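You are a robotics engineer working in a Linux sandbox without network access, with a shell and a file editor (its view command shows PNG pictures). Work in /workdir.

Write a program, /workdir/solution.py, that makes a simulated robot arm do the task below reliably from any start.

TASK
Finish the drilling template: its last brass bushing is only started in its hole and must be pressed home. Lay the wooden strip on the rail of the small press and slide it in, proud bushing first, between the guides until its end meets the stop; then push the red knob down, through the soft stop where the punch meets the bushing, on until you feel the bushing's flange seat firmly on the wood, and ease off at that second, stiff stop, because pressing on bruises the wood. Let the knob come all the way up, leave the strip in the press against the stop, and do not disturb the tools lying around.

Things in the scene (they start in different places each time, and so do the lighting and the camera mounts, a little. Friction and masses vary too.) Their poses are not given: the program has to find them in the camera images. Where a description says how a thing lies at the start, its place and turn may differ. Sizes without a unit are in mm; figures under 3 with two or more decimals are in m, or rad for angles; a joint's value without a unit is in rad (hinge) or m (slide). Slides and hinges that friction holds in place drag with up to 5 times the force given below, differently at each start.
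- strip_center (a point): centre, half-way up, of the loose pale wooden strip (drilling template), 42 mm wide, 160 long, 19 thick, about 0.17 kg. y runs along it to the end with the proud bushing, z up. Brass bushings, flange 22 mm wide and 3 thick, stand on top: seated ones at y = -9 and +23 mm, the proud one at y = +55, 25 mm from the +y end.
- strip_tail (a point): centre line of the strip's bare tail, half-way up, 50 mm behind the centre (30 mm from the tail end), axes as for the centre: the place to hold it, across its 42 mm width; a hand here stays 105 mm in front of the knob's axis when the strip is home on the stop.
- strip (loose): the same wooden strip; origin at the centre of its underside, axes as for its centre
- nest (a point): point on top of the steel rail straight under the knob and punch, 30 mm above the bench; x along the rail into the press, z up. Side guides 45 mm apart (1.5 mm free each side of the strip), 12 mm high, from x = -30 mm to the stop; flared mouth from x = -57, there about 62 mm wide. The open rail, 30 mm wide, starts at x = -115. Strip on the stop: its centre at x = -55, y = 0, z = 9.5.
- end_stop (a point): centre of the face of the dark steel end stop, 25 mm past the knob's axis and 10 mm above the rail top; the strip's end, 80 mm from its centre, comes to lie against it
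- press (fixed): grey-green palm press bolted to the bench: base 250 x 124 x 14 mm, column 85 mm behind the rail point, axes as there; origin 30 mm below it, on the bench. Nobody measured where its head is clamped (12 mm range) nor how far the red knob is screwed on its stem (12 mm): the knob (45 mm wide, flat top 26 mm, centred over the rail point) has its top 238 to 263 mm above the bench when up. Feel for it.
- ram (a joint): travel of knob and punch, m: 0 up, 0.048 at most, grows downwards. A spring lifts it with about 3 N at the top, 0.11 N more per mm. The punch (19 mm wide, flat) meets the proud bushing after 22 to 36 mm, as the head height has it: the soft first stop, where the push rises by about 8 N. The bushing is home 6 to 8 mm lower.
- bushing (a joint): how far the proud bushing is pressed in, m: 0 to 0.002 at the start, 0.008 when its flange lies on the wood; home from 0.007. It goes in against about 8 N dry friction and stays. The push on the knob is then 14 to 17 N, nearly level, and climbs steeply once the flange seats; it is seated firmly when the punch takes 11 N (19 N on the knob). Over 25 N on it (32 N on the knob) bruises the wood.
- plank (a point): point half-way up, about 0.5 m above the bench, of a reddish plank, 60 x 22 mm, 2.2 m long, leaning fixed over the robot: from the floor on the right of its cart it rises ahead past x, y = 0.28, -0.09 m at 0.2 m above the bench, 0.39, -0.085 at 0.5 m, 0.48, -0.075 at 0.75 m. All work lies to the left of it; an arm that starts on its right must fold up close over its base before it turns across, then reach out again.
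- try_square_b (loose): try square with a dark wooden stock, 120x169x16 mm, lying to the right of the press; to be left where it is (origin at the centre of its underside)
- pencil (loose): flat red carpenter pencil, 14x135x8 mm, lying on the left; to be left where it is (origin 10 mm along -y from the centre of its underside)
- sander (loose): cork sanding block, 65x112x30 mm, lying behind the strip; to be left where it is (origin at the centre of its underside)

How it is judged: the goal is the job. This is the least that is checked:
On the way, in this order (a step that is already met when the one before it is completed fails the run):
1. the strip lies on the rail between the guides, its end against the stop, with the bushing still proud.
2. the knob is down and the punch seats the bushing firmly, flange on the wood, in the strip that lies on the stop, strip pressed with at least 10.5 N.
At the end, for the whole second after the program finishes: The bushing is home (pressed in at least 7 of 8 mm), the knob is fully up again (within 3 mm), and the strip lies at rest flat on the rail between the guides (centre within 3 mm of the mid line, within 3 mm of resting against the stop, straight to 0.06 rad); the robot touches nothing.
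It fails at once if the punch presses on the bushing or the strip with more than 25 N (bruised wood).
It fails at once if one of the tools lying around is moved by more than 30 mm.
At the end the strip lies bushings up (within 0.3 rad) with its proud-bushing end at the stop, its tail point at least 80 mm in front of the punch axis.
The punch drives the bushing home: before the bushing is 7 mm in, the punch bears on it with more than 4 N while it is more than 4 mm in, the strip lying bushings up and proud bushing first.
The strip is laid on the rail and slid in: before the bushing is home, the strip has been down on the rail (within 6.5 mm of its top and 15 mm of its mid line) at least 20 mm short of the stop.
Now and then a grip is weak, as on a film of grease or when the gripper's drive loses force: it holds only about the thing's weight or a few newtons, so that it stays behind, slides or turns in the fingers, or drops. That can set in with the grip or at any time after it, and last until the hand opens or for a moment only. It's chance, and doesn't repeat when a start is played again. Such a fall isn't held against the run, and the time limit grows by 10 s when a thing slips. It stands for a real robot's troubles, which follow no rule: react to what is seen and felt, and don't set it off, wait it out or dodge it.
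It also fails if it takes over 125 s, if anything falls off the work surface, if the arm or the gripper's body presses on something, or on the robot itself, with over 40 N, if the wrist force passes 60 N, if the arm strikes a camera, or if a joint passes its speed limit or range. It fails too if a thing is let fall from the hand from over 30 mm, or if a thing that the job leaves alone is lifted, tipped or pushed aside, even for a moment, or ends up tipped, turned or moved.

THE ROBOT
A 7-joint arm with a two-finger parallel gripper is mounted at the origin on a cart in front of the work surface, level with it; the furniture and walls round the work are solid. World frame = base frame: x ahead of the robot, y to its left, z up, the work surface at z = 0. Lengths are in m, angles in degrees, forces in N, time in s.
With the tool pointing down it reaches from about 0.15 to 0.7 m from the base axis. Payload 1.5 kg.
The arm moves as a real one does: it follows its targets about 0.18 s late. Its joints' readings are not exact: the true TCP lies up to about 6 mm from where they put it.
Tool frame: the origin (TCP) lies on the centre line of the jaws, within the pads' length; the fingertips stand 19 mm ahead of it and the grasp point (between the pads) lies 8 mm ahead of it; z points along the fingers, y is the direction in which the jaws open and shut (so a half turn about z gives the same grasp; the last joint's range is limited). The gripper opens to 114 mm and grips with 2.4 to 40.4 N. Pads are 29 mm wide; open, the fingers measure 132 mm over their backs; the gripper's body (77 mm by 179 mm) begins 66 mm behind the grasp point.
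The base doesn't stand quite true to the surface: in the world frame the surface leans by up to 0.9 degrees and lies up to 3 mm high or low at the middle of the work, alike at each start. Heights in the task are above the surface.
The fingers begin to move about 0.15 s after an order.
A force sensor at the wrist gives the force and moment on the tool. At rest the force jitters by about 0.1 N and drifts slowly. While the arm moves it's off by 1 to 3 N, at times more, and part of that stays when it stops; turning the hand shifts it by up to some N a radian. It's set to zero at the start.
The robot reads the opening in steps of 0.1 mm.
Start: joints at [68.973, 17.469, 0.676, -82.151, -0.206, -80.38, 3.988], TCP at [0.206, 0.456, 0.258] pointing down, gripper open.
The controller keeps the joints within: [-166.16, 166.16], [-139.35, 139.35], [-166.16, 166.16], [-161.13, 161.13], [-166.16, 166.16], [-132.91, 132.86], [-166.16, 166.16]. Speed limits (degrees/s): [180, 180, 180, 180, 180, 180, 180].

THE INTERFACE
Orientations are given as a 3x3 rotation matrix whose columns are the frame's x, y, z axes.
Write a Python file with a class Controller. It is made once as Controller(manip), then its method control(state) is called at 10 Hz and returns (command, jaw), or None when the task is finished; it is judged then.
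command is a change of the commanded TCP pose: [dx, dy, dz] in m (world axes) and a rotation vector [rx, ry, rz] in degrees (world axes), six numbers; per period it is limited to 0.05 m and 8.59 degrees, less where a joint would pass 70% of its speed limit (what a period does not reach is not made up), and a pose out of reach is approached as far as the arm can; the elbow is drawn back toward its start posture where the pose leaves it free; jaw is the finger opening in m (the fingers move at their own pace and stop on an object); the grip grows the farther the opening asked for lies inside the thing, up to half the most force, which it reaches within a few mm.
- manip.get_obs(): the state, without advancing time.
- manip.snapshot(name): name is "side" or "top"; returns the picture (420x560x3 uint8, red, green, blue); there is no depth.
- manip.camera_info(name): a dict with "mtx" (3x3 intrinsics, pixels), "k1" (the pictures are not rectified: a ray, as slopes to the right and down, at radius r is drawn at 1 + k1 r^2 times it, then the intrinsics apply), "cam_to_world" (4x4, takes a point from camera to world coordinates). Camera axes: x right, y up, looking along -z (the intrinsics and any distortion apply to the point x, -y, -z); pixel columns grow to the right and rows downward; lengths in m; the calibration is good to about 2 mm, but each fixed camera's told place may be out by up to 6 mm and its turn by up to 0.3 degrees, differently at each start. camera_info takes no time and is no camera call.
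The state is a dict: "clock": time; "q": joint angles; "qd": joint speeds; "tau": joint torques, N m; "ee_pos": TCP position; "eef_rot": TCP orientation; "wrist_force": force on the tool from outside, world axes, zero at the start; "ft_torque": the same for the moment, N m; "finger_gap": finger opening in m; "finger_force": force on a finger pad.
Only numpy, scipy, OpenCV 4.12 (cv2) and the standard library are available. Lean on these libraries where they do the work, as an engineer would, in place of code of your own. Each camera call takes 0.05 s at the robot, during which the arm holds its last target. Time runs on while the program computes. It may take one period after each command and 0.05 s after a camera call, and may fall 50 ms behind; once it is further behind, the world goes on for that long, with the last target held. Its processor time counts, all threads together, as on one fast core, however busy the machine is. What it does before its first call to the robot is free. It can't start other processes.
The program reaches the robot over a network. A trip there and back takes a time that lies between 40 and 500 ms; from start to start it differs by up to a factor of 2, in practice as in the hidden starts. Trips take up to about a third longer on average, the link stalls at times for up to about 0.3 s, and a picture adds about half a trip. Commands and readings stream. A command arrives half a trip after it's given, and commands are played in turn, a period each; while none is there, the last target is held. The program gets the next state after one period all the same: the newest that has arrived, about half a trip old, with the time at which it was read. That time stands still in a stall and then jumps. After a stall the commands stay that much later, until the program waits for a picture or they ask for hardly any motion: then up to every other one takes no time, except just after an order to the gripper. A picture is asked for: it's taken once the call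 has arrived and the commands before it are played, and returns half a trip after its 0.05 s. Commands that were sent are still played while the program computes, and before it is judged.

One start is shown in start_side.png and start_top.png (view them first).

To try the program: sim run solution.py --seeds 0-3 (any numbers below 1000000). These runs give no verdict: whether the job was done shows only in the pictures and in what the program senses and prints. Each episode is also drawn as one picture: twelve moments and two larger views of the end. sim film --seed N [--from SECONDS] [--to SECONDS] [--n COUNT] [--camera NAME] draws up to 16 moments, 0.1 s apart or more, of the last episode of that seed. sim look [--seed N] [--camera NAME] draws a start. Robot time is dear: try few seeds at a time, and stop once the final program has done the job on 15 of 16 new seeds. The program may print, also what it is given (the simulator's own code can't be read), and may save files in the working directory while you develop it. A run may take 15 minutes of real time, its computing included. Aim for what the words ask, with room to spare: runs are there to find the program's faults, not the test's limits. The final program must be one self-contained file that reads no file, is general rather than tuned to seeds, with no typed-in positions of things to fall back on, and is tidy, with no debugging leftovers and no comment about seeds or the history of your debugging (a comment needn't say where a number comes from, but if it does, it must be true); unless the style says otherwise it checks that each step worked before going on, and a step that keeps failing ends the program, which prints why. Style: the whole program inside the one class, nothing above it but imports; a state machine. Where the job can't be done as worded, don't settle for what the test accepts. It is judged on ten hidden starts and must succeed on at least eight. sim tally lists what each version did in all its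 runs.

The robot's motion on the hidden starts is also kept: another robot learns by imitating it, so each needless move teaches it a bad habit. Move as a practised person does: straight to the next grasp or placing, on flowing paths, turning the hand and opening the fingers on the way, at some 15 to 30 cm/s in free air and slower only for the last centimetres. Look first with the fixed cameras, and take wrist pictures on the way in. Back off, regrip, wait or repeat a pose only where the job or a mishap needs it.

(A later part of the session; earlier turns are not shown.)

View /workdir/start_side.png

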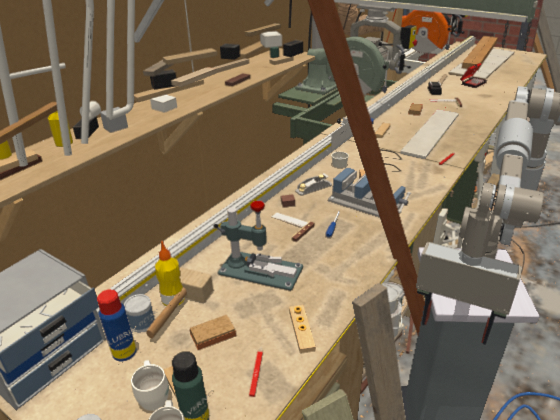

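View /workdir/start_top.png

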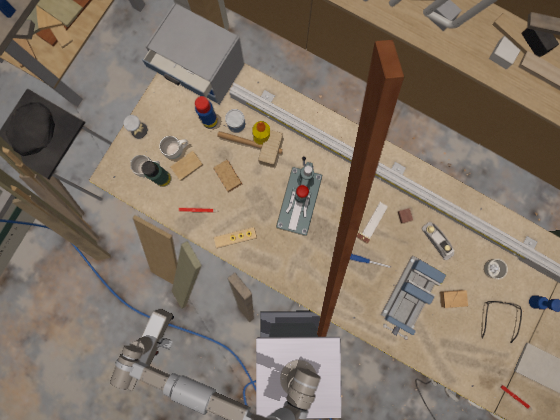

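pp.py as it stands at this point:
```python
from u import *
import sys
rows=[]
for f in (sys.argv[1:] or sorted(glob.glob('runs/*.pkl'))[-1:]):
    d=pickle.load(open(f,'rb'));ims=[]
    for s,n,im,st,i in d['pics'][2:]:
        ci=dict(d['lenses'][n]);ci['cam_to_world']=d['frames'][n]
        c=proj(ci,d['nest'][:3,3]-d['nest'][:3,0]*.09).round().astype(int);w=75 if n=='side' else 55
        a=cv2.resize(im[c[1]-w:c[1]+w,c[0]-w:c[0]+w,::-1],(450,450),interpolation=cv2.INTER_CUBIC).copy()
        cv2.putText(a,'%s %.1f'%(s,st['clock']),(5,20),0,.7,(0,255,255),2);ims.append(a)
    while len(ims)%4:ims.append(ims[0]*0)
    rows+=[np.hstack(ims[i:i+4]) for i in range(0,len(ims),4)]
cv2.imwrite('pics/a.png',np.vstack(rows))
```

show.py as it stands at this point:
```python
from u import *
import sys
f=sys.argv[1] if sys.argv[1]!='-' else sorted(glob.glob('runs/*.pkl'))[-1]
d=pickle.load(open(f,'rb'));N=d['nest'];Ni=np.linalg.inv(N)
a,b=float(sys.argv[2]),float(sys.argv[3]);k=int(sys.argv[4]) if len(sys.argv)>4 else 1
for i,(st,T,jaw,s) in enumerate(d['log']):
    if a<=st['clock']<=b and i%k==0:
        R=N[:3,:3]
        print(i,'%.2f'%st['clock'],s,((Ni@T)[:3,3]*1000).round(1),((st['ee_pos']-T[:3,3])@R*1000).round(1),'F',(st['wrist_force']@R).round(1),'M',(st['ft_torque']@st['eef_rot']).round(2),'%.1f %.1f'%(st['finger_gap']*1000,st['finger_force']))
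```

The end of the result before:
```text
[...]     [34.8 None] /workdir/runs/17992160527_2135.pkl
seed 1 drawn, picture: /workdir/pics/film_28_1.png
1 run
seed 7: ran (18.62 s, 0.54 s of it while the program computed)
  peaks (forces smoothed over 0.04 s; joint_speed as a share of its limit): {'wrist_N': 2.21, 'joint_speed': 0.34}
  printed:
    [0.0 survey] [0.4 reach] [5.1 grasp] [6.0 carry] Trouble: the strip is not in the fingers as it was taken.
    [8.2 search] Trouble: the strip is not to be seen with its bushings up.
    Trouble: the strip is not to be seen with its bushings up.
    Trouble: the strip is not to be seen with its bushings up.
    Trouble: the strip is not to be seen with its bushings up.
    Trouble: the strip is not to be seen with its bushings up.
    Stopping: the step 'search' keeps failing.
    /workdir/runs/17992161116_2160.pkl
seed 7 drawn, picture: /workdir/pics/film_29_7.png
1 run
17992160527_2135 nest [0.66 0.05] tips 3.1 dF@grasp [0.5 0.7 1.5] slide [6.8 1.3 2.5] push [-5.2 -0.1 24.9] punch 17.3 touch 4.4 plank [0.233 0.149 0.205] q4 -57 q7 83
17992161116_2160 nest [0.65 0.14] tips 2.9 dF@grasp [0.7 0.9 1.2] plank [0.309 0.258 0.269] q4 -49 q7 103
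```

```bash
cd /workdir; python3 pp.py $(ls runs/*.pkl | tail -2); python3 show.py - 6 9 | cut -c1-120;  python3 show.py runs/17992160527_2135.pkl 24 34 2 | cut -c1-75
```

View /workdir/pics/a.png

```text
48 6.01 carry [-159.4  176.7   -1.7] [-0.7 -1.  -6.4] F [ 0.1 -0.7  0.1] M [-0.06  0.06  0.  ] 42.4 19.8
49 6.14 carry [-159.6  175.7    4.7] [ -0.3   0.1 -12.4] F [-0.4 -1.  -1.1] M [-0.07  0.03  0.02] 42.4 19.9
50 6.21 carry [-160.4  171.9   14.1] [  0.5   4.2 -21.2] F [-0.4 -0.6 -1.4] M [-0.04  0.01  0.02] 42.4 19.9
51 6.35 carry [-162.   163.2   24.9] [  2.1  13.4 -30.8] F [ 0.2 -0.7 -1.5] M [-0.03 -0.05  0.02] 42.4 19.9
52 6.44 carry [-164.7  148.9   34.9] [  4.9  28.  -40.3] F [-0.3 -0.5 -1.7] M [-0.03 -0.07  0.01] 42.4 19.9
53 6.54 carry [-168.   131.4   42.3] [  8.4  46.  -47.2] F [-0.  -0.5 -2.3] M [-0.02 -0.08  0.02] 42.4 19.9
54 6.63 carry [-171.4  112.9   47. ] [ 12.1  65.1 -50.4] F [ 0.3 -0.4 -1.2] M [-0.01 -0.08  0.  ] 42.4 19.9
55 6.73 carry [-174.9   94.4   49.8] [ 15.3  82.7 -49. ] F [-0.4 -1.6 -2.2] M [-0.03 -0.08  0.  ] 42.4 19.9
56 6.83 carry [-178.1   77.1   50.9] [ 18.   97.4 -43.1] F [ 0.4 -0.6 -2.7] M [ 0.03 -0.11 -0.  ] 42.4 19.9
57 6.90 carry [-181.    61.5   50.9] [ 20.2 109.6 -36.9] F [-0.1 -0.4 -2.2] M [-0.  -0.1 -0. ] 42.4 19.9
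58 7.00 carry [-183.6   47.4   49.9] [ 20.4 115.  -25.8] F [ 0.  -0.7 -1.8] M [-0.02 -0.09  0.  ] 42.4 20.0
59 7.07 carry [-185.9   35.1   48.3] [ 20.5 119.8 -17.6] F [-0.6 -0.5 -1.4] M [ 0.03 -0.09  0.01] 42.4 20.0
60 7.22 carry [-187.9   24.5   46.1] [ 17.3 107.4  -3.5] F [ 0.3 -0.4 -1.5] M [-0.01 -0.07 -0.  ] 42.4 20.0
61 7.30 carry [-189.5   15.6   43.3] [ 17.  101.2   3.6] F [ 0.6 -0.3 -0.6] M [-0.01 -0.06  0.01] 42.4 20.0
62 7.43 carry [-190.8    8.7   40.2] [14.8 83.8 10.8] F [ 0.  -1.5 -1.8] M [-0.02 -0.06  0.01] 42.4 20.0
63 7.53 carry [-191.7    3.8   36.7] [13.7 71.6 15.7] F [ 0.3 -1.   0.1] M [-0.03  0.03  0.  ] 43.3 20.0
64 7.61 carry [-192.2    1.    33.3] [13.2 61.2 20. ] F [ 0.2 -0.2  0.4] M [-0.03  0.07  0.  ] 44.3 20.0
65 7.73 carry [-192.4    0.1   30.7] [ 9.5 45.1 21.7] F [ 0.9  0.1 -0.4] M [-0.03  0.03 -0.  ] 44.5 20.0
66 7.85 carry [-192.4    0.    29.4] [ 6.8 31.2 20.9] F [ 0.4  0.1 -0.3] M [-0.03  0.02 -0.  ] 44.5 20.0
67 7.92 carry [-192.4    0.    29.4] [ 5.4 23.5 19.1] F [-0.3 -0.6 -0.3] M [-0.04  0.03  0.01] 43.2 20.0
68 8.03 carry [-192.4    0.    29.4] [ 3.8 15.1 16.3] F [ 0.7 -1.3  0.9] M [-0.05  0.04  0.  ] 34.2 20.0
69 8.12 carry [-192.4    0.    29.4] [ 1.3 10.2 12.8] F [-0.5 -0.5 -0.2] M [-0.02  0.01  0.01] 30.7 20.0
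70 8.22 search [-192.4    0.    29.4] [0.1 5.6 8.5] F [ 0.1 -0.4 -0. ] M [-0.03  0.03  0.  ] 30.1 20.0
71 8.93 search [-192.4    0.    29.4] [0.9 1.3 1.3] F [ 0.3 -0.5  0.1] M [-0.01  0.04  0.  ] 30.0 0.0
206 24.59 press [  2.8   0.  247.1] [ 0.2  0.2 10.5] F [-0.8 -0.2 -0.3] M [
208 24.77 press [  2.8   0.  238.8] [ 0.1  0.3 18.7] F [-0.5  0.1  0.1] M [
210 25.00 press [  2.8   0.  230.8] [-0.   0.3 22.7] F [-0.4 -0.3 -0.1] M [
212 25.14 press [  2.8   0.  227.4] [ 0.   0.3 21.7] F [-0.3  0.1  0.5] M [
214 25.40 press [  2.7  -0.  227.4] [ 0.1  0.4 13.1] F [-2.6 -0.6  4.8] M [
216 25.60 press [  2.6  -0.1 227.4] [0.2 0.4 5.5] F [-2.6 -0.5  5.3] M [-0.
218 25.79 press [  2.5  -0.1 226. ] [0.3 0.5 3.5] F [-2.6 -0.6  5. ] M [-0.
220 25.98 press [  2.4  -0.1 223.2] [0.4 0.5 5.6] F [-2.6 -0.4  5.4] M [-0.
222 26.20 press [  2.4  -0.1 220.4] [0.5 0.5 8.2] F [-2.5 -0.4  5.5] M [-0.
224 26.35 press [  2.3  -0.2 217.6] [ 0.6  0.6 10.1] F [-2.2 -0.7  5.6] M [
226 26.59 press [  2.2  -0.2 216.2] [0.6 0.6 9. ] F [-2.8 -0.3  5.7] M [-0.
228 26.78 press [  2.1  -0.2 213.6] [0.7 0.6 9.5] F [-2.6 -0.5  6.3] M [-0.
230 27.00 press [  2.   -0.2 210.8] [0.8 0.6 9.4] F [-2.4 -0.6  6.7] M [-0.
232 27.20 press [  1.9  -0.3 208.1] [ 0.9  0.7 10.6] F [-2.5 -0.7  6.7] M [
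234 27.40 press [  1.8  -0.3 205.3] [ 1.   0.7 11.7] F [-2.5 -0.3  6.8] M [
236 27.59 press [  1.7  -0.3 205. ] [ 1.1  0.8 10.6] F [-3.8 -1.3 10.6] M [
238 27.78 press [  1.4  -0.4 204.7] [ 1.5  0.9 10.7] F [-7.5 -1.4 18. ] M [
240 27.98 press [  1.   -0.5 203.2] [ 1.9  1.  10.7] F [-8.1 -1.7 19.2] M [
242 28.18 press [  0.6  -0.5 201.8] [ 2.3  1.1 10.9] F [-7.9 -1.5 19.1] M [
244 28.35 press [  0.3  -0.6 200.6] [ 2.6  1.2 11.7] F [-7.6 -1.4 19.2] M [
246 28.57 press [ -0.1  -0.7 200.6] [ 2.9  1.3 10.5] F [-7.7 -1.7 19.3] M [
248 28.81 press [ -0.4  -0.7 200.6] [3.2 1.3 8.9] F [-7.2 -1.3 19.7] M [-0.
250 29.01 press [ -0.7  -0.8 200. ] [3.5 1.4 8.4] F [-7.  -0.8 19.6] M [-0.
252 29.20 press [ -1.   -0.8 199.3] [3.8 1.4 8.9] F [-6.6 -0.9 19.6] M [-0.
254 29.40 press [ -1.3  -0.9 198.5] [4.  1.4 9.7] F [-6.3 -0.7 19.1] M [-0.
256 29.60 press [ -1.6  -0.9 197.8] [ 4.2  1.5 10.3] F [-5.9 -0.7 19.7] M [
258 29.76 press [ -1.9  -1.  197.6] [ 4.5  1.5 10.4] F [-6.2 -0.9 20. ] M [
260 29.93 press [ -2.1  -1.  197.1] [ 4.7  1.5 10.9] F [-6.3 -0.9 20.9] M [
262 30.19 press [ -2.4  -1.  196.8] [ 5.   1.6 11.2] F [-6.6 -1.  22. ] M [
264 30.38 press [ -2.7  -1.1 196.3] [ 5.2  1.6 11.7] F [-6.3 -0.8 22.5] M [
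266 30.58 press [ -3.   -1.1 196. ] [ 5.5  1.6 12. ] F [-6.1 -0.5 23.1] M [
268 30.77 press [ -3.3  -1.1 195.6] [ 5.7  1.6 12.3] F [-6.4 -0.6 23.1] M [
270 30.97 press [ -3.5  -1.2 195.4] [ 6.   1.6 12.5] F [-6.  -0.6 23.6] M [
272 31.18 press [ -3.8  -1.2 195. ] [ 6.2  1.7 12.9] F [-6.  -0.4 23.8] M [
274 31.37 press [ -4.1  -1.2 194.6] [ 6.5  1.7 13.3] F [-6.  -0.3 23.8] M [
276 31.58 press [ -4.3  -1.3 194.3] [ 6.7  1.7 13.7] F [-5.9 -0.8 23.7] M [
278 31.80 press [ -4.6  -1.3 193.9] [ 7.   1.7 14.1] F [-6.  -0.8 23.7] M [
280 31.98 press [ -4.9  -1.3 193.7] [ 7.2  1.8 14.2] F [-6.1 -0.7 24. ] M [
282 32.19 press [ -5.1  -1.4 193.3] [ 7.5  1.8 14.6] F [-6.  -1.1 23.9] M [
284 32.40 press [ -5.4  -1.4 193. ] [ 7.7  1.9 15. ] F [-6.1 -1.1 23.8] M [
286 32.56 press [ -5.7  -1.5 192.6] [ 8.   1.9 15.4] F [-6.  -1.  23.7] M [
288 32.79 press [ -6.   -1.5 192.3] [ 8.3  2.  15.6] F [-6.4 -1.1 23.8] M [
290 33.00 press [ -6.3  -1.6 192.2] [ 8.5  2.  15.8] F [-6.2 -1.1 24.5] M [
292 33.17 ease_off [ -6.1  -1.6 194.5] [ 8.4  2.  13.5] F [-6.1 -1.  24.8] 
294 33.39 ease_off [ -4.5  -1.3 209.8] [ 6.7  1.7 -1.8] F [-5.8 -0.9 24.7] 
296 33.58 ease_off [ -2.5  -0.9 229. ] [  4.7   1.3 -21. ] F [-5.7 -0.8 24.
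298 33.80 ease_off [ -0.5  -0.6 248.2] [  2.6   0.9 -40.1] F [-3.7 -0.5 21.
300 33.96 ease_off [  1.3  -0.3 265. ] [  0.5   0.2 -54.7] F [4.6 1.  5.1]
```

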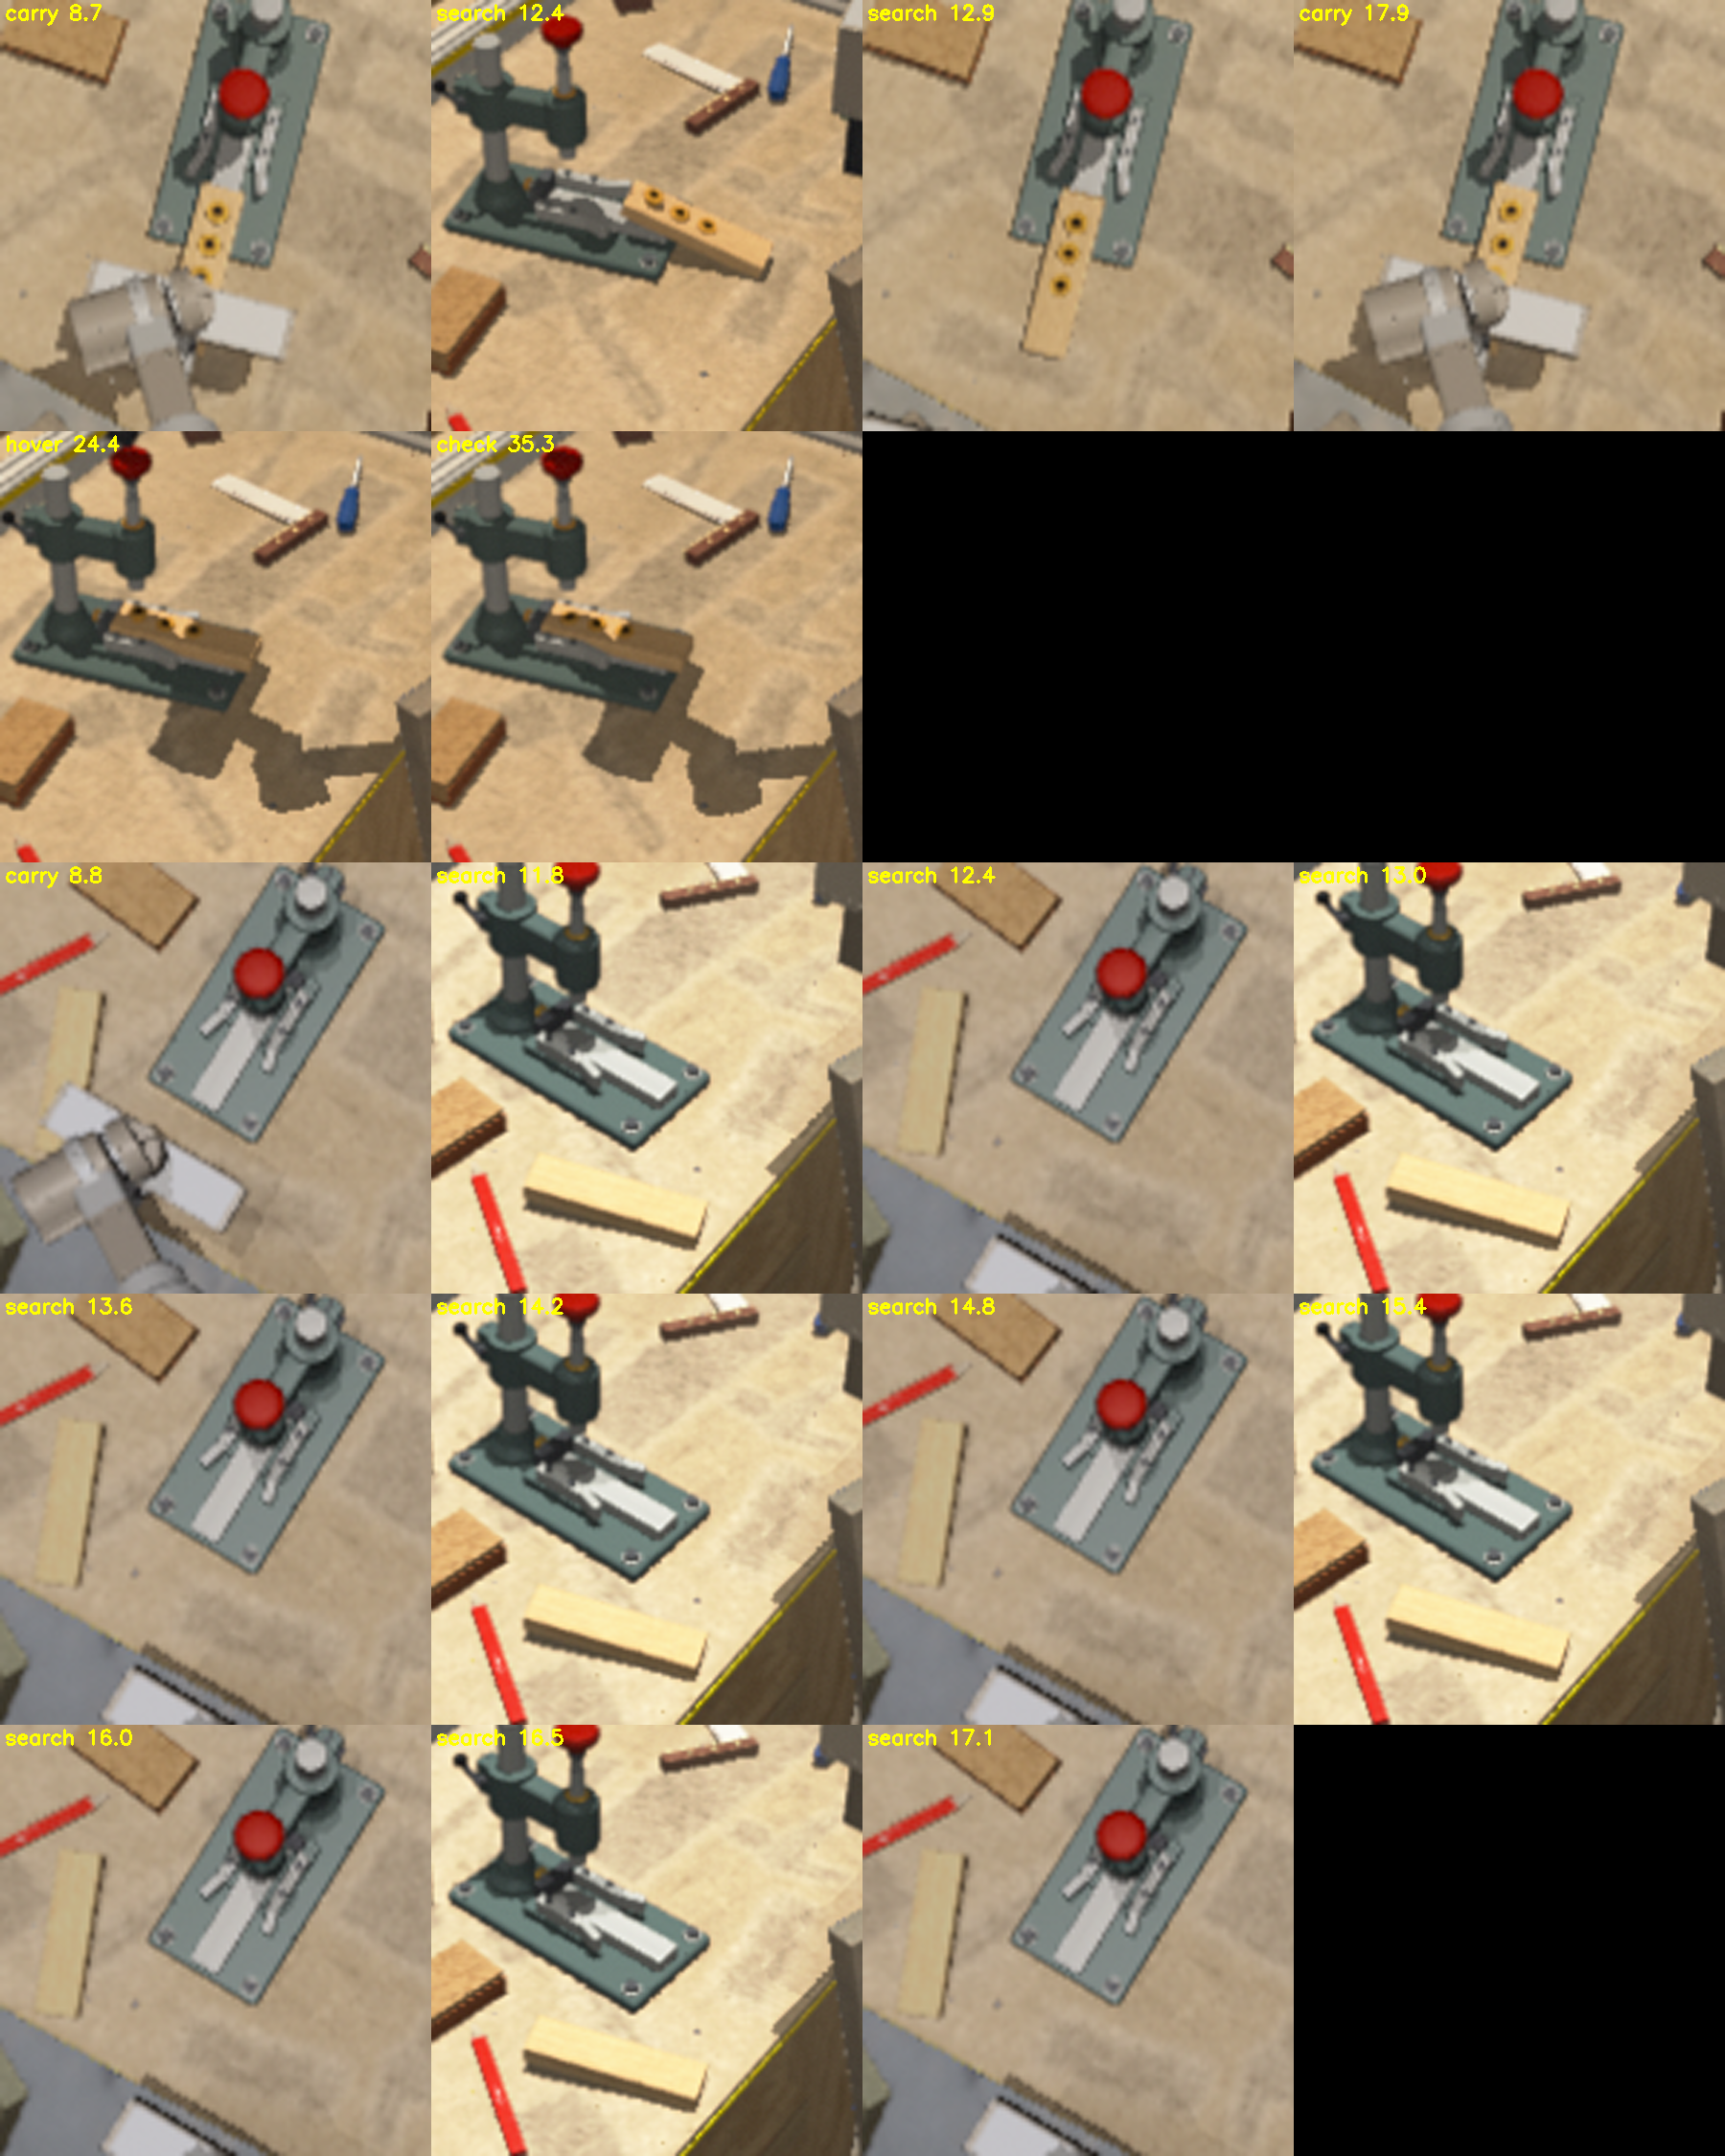

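```bash
cd /workdir; python3 show.py runs/17992160527_2135.pkl 15.6 21.3 | cut -c1-125
```

```text
128 15.66 grasp [-197.7    1.1    2. ] [-0.4  0.2  0.3] F [-1.  -0.  -0.2] M [-0.02 -0.2   0.  ] 66.0 0.0
129 15.74 grasp [-197.7    1.1    2. ] [-0.5  0.1  0. ] F [-1.   0.1 -0.2] M [-0.03 -0.19 -0.  ] 60.6 0.0
130 15.87 grasp [-197.7    1.1    2. ] [-0.7 -0.1 -0.3] F [-1.  -0.4 -0.2] M [-0.02 -0.19  0.  ] 47.3 0.0
131 15.97 carry [-197.7    1.1    4.8] [-0.9 -0.3 -3.3] F [-1.5 -0.1  0.8] M [-0.05 -0.19  0.01] 41.9 20.2
132 16.03 carry [-197.7    1.    11.4] [-0.9 -0.3 -9.9] F [-1.7 -0.3  0.9] M [-0.03 -0.19  0.01] 41.9 20.2
133 16.17 carry [-197.6    0.9   21.8] [ -1.   -0.1 -20.3] F [-1.4 -0.1  1.3] M [-0.03 -0.2   0.01] 41.9 20.2
134 16.28 carry [-197.3    0.7   34.6] [ -1.3   0.1 -33. ] F [-1.8 -0.5  1. ] M [-0.07 -0.27  0.01] 41.9 20.2
135 16.38 carry [-196.6    0.5   45.8] [ -2.    0.3 -44.2] F [-2.  -0.6  1.1] M [-0.1  -0.31  0.03] 41.9 20.2
136 16.45 carry [-195.1    0.2   55.2] [ -3.4   0.7 -53.5] F [-1.2 -0.2 -0.9] M [-0.06 -0.31  0.03] 41.9 20.2
137 16.58 carry [-192.6   -0.1   50.2] [ -6.5   0.5 -47.6] F [-1.  -0.  -2.8] M [-0.01 -0.41  0.01] 41.9 20.2
138 16.68 carry [-192.1   -0.1   44. ] [ -8.    0.6 -36.6] F [-1.1 -0.7 -2.2] M [-0.08 -0.39  0.01] 41.9 20.2
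139 16.75 carry [-191.9   -0.    39.4] [ -8.2   1.9 -25.9] F [-1.9  0.6 -1.7] M [ 0.03 -0.39  0.  ] 41.9 20.2
140 16.88 carry [-191.8   -0.    36.6] [ -6.7   1.1 -10.1] F [-1.2 -0.  -2.3] M [-0.02 -0.28  0.01] 41.9 20.2
141 16.94 carry [-191.8    0.    35.3] [-5.8  1.  -0.6] F [-0.6 -0.1 -0.7] M [-0.01 -0.28  0.  ] 41.9 20.2
142 17.07 carry [-191.8    0.    35.3] [-2.4  1.2 12.6] F [-1.3 -0.  -1.3] M [ 0.01 -0.14 -0.01] 41.9 20.2
143 17.18 carry [-191.8    0.    35.3] [ 0.2 -0.8 13.8] F [-0.1 -0.6 -1.5] M [-0.12 -0.03  0.01] 41.9 20.2
144 17.27 carry [-191.8    0.    35.3] [ 0.4 -0.4 10.9] F [-0.4 -0.6 -2.2] M [ 0.01 -0.07  0.  ] 41.9 20.2
145 17.38 slide [-190.     0.2   35.4] [-1.8 -0.3  6. ] F [-0.8 -0.1 -2.7] M [-0.01 -0.07  0.01] 41.9 20.2
146 18.02 slide [-184.8    0.3   35.4] [-6.9  0.6 -0. ] F [-0.8  0.1 -1.6] M [-0.01 -0.04  0.  ] 41.9 20.2
147 18.13 slide [-179.1    0.3   35.4] [-12.6   0.6  -0.1] F [-0.9  0.1 -1.6] M [-0.   -0.05  0.  ] 41.9 20.2
148 18.22 slide [-173.3    0.3   35.4] [-18.4   0.6  -0.1] F [-0.7  0.2 -1.4] M [-0.01 -0.05  0.  ] 41.9 20.2
149 18.34 slide [-167.6    0.3   35.4] [-24.3   0.5  -0.1] F [-0.7  0.2 -1.6] M [-0.01 -0.06  0.01] 41.9 20.2
150 18.45 slide [-161.8    0.3   35.4] [-29.5   0.8  -0.1] F [-1.3  0.1 -1.6] M [-0.01 -0.06  0.01] 41.9 20.2
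151 18.51 slide [-156.1    0.3   35.4] [-34.5   0.9  -0. ] F [-1.2 -0.2 -1.6] M [-0.01 -0.06  0.01] 41.9 20.2
152 18.64 slide [-150.3    0.3   35.4] [-36.2   1.6  -0. ] F [-0.5 -0.2 -1.4] M [ 0.   -0.05  0.01] 41.9 20.2
153 18.75 slide [-144.6    0.3   35.4] [-36.5   2.2   0. ] F [-1.1  0.2 -1.1] M [ 0.07 -0.09  0.01] 41.9 20.2
154 18.85 slide [-138.8    0.3   35.4] [-35.8   0.7   0.1] F [-0.5  0.8 -1.3] M [-0.   -0.05  0.  ] 41.9 20.2
155 18.95 slide [-133.1    0.3   35.4] [-35.   -0.9   0.1] F [-0.4  0.1 -2.1] M [-0.02 -0.04  0.02] 41.9 20.2
156 19.04 slide [-127.3    0.3   35.4] [-35.   -2.1   0. ] F [-1.1 -0.4 -1.9] M [ 0.12 -0.13 -0.13] 41.9 20.2
157 19.07 slide [-121.6    0.3   35.4] [-39.2  -1.5  -0. ] F [-1.3  0.  -2. ] M [ 0.15 -0.15 -0.08] 41.9 20.2
158 19.23 slide [-115.8    0.3   35.4] [-36.3   2.3  -0.1] F [-0.4 -0.1 -1.6] M [ 0.   -0.05  0.01] 41.9 20.2
159 19.35 slide [-111.     0.3   35.4] [-34.2   0.5   0.1] F [-1.   0.  -2.2] M [-0.01 -0.07  0.01] 41.9 20.2
160 19.45 slide [-107.9    0.3   35.4] [-31.6  -0.9  -0. ] F [-0.6 -0.7 -1.5] M [ 0.01 -0.07 -0.03] 41.9 20.2
161 19.55 slide [-106.     0.3   35.4] [-26.6  -0.5  -0. ] F [-0.2  0.3 -2.1] M [ 0.05  0.   -0.02] 41.9 20.2
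162 19.65 slide [-106.     0.3   35.4] [-21.7  -0.4  -0. ] F [-1.2 -0.2 -1.7] M [ 0.01 -0.06 -0.  ] 41.9 20.2
163 19.72 slide [-106.     0.3   35.4] [-18.1  -0.3  -0. ] F [-1.3 -0.3 -1.5] M [-0.   -0.06  0.  ] 41.9 20.2
164 19.85 slide [-106.     0.3   35.4] [-10.8  -0.2  -0. ] F [-0.7 -0.2 -1.9] M [ 0.   -0.05  0.01] 41.9 20.2
165 19.94 slide [-106.     0.3   35.4] [-6.7  0.  -0. ] F [-0.7 -0.1 -1.9] M [-0.01 -0.04  0.01] 41.9 20.2
166 20.02 slide [-105.1    0.3   35.4] [-5.   0.1 -0. ] F [-0.8 -0.1 -2. ] M [-0.   -0.04  0.  ] 41.9 20.2
167 20.15 slide [-104.1    0.3   35.4] [-3.2  0.2 -0. ] F [-0.9 -0.2 -1.8] M [-0.   -0.04  0.  ] 41.9 20.2
168 20.24 slide [-103.1    0.3   35.4] [-3.5  0.3 -0. ] F [-0.8 -0.1 -1.9] M [ 0.   -0.06  0.01] 41.9 20.2
169 20.35 slide [-102.1    0.3   35.4] [-4.2  0.4  0. ] F [-0.6 -0.2 -1.9] M [-0.02 -0.06  0.01] 41.9 20.2
170 20.42 slide [-101.2    0.3   35.4] [-5.   0.4  0. ] F [-0.6  0.2 -2. ] M [-0.01 -0.05 -0.  ] 41.9 20.2
171 20.51 slide [-101.1    0.3   35.4] [-5.   0.4  0. ] F [-0.6  0.1 -1.9] M [-0.02 -0.06  0.01] 41.9 20.2
172 20.65 slide [-101.     0.3   35.4] [-5.   0.1  0.1] F [-0.9 -0.1 -2. ] M [-0.   -0.08 -0.  ] 41.9 20.2
173 20.75 slide [-100.9    0.3   35.4] [-5.  -0.1  0. ] F [-1.9 -0.3 -1.5] M [ 0.01 -0.23 -0.01] 41.9 20.2
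174 20.80 slide [-100.9    0.3   35.4] [-5.   0.  -0.1] F [-2.4 -0.8 -1.4] M [-0.06 -0.35  0.  ] 41.9 20.2
175 20.88 slide [-100.9    0.3   35.4] [-5.   0.7 -0.4] F [-3.7 -1.4 -1.6] M [-0.09 -0.51  0.01] 41.9 20.2
176 21.04 release [-100.9    0.3   35.4] [-4.9  1.7 -0.8] F [-6.1 -0.8 -0.5] M [-0.09 -0.98  0.  ] 41.9 20.2
177 21.15 release [-100.9    0.3   35.4] [-4.9  1.7 -0.9] F [-7.  -0.6 -0.6] M [-0.08 -1.15  0.  ] 41.9 20.2
178 21.23 release [-100.9    0.3   35.4] [-4.9  1.6 -0.9] F [-7.4 -0.4 -0.3] M [-0.07 -1.18  0.  ] 41.9 20.2
```

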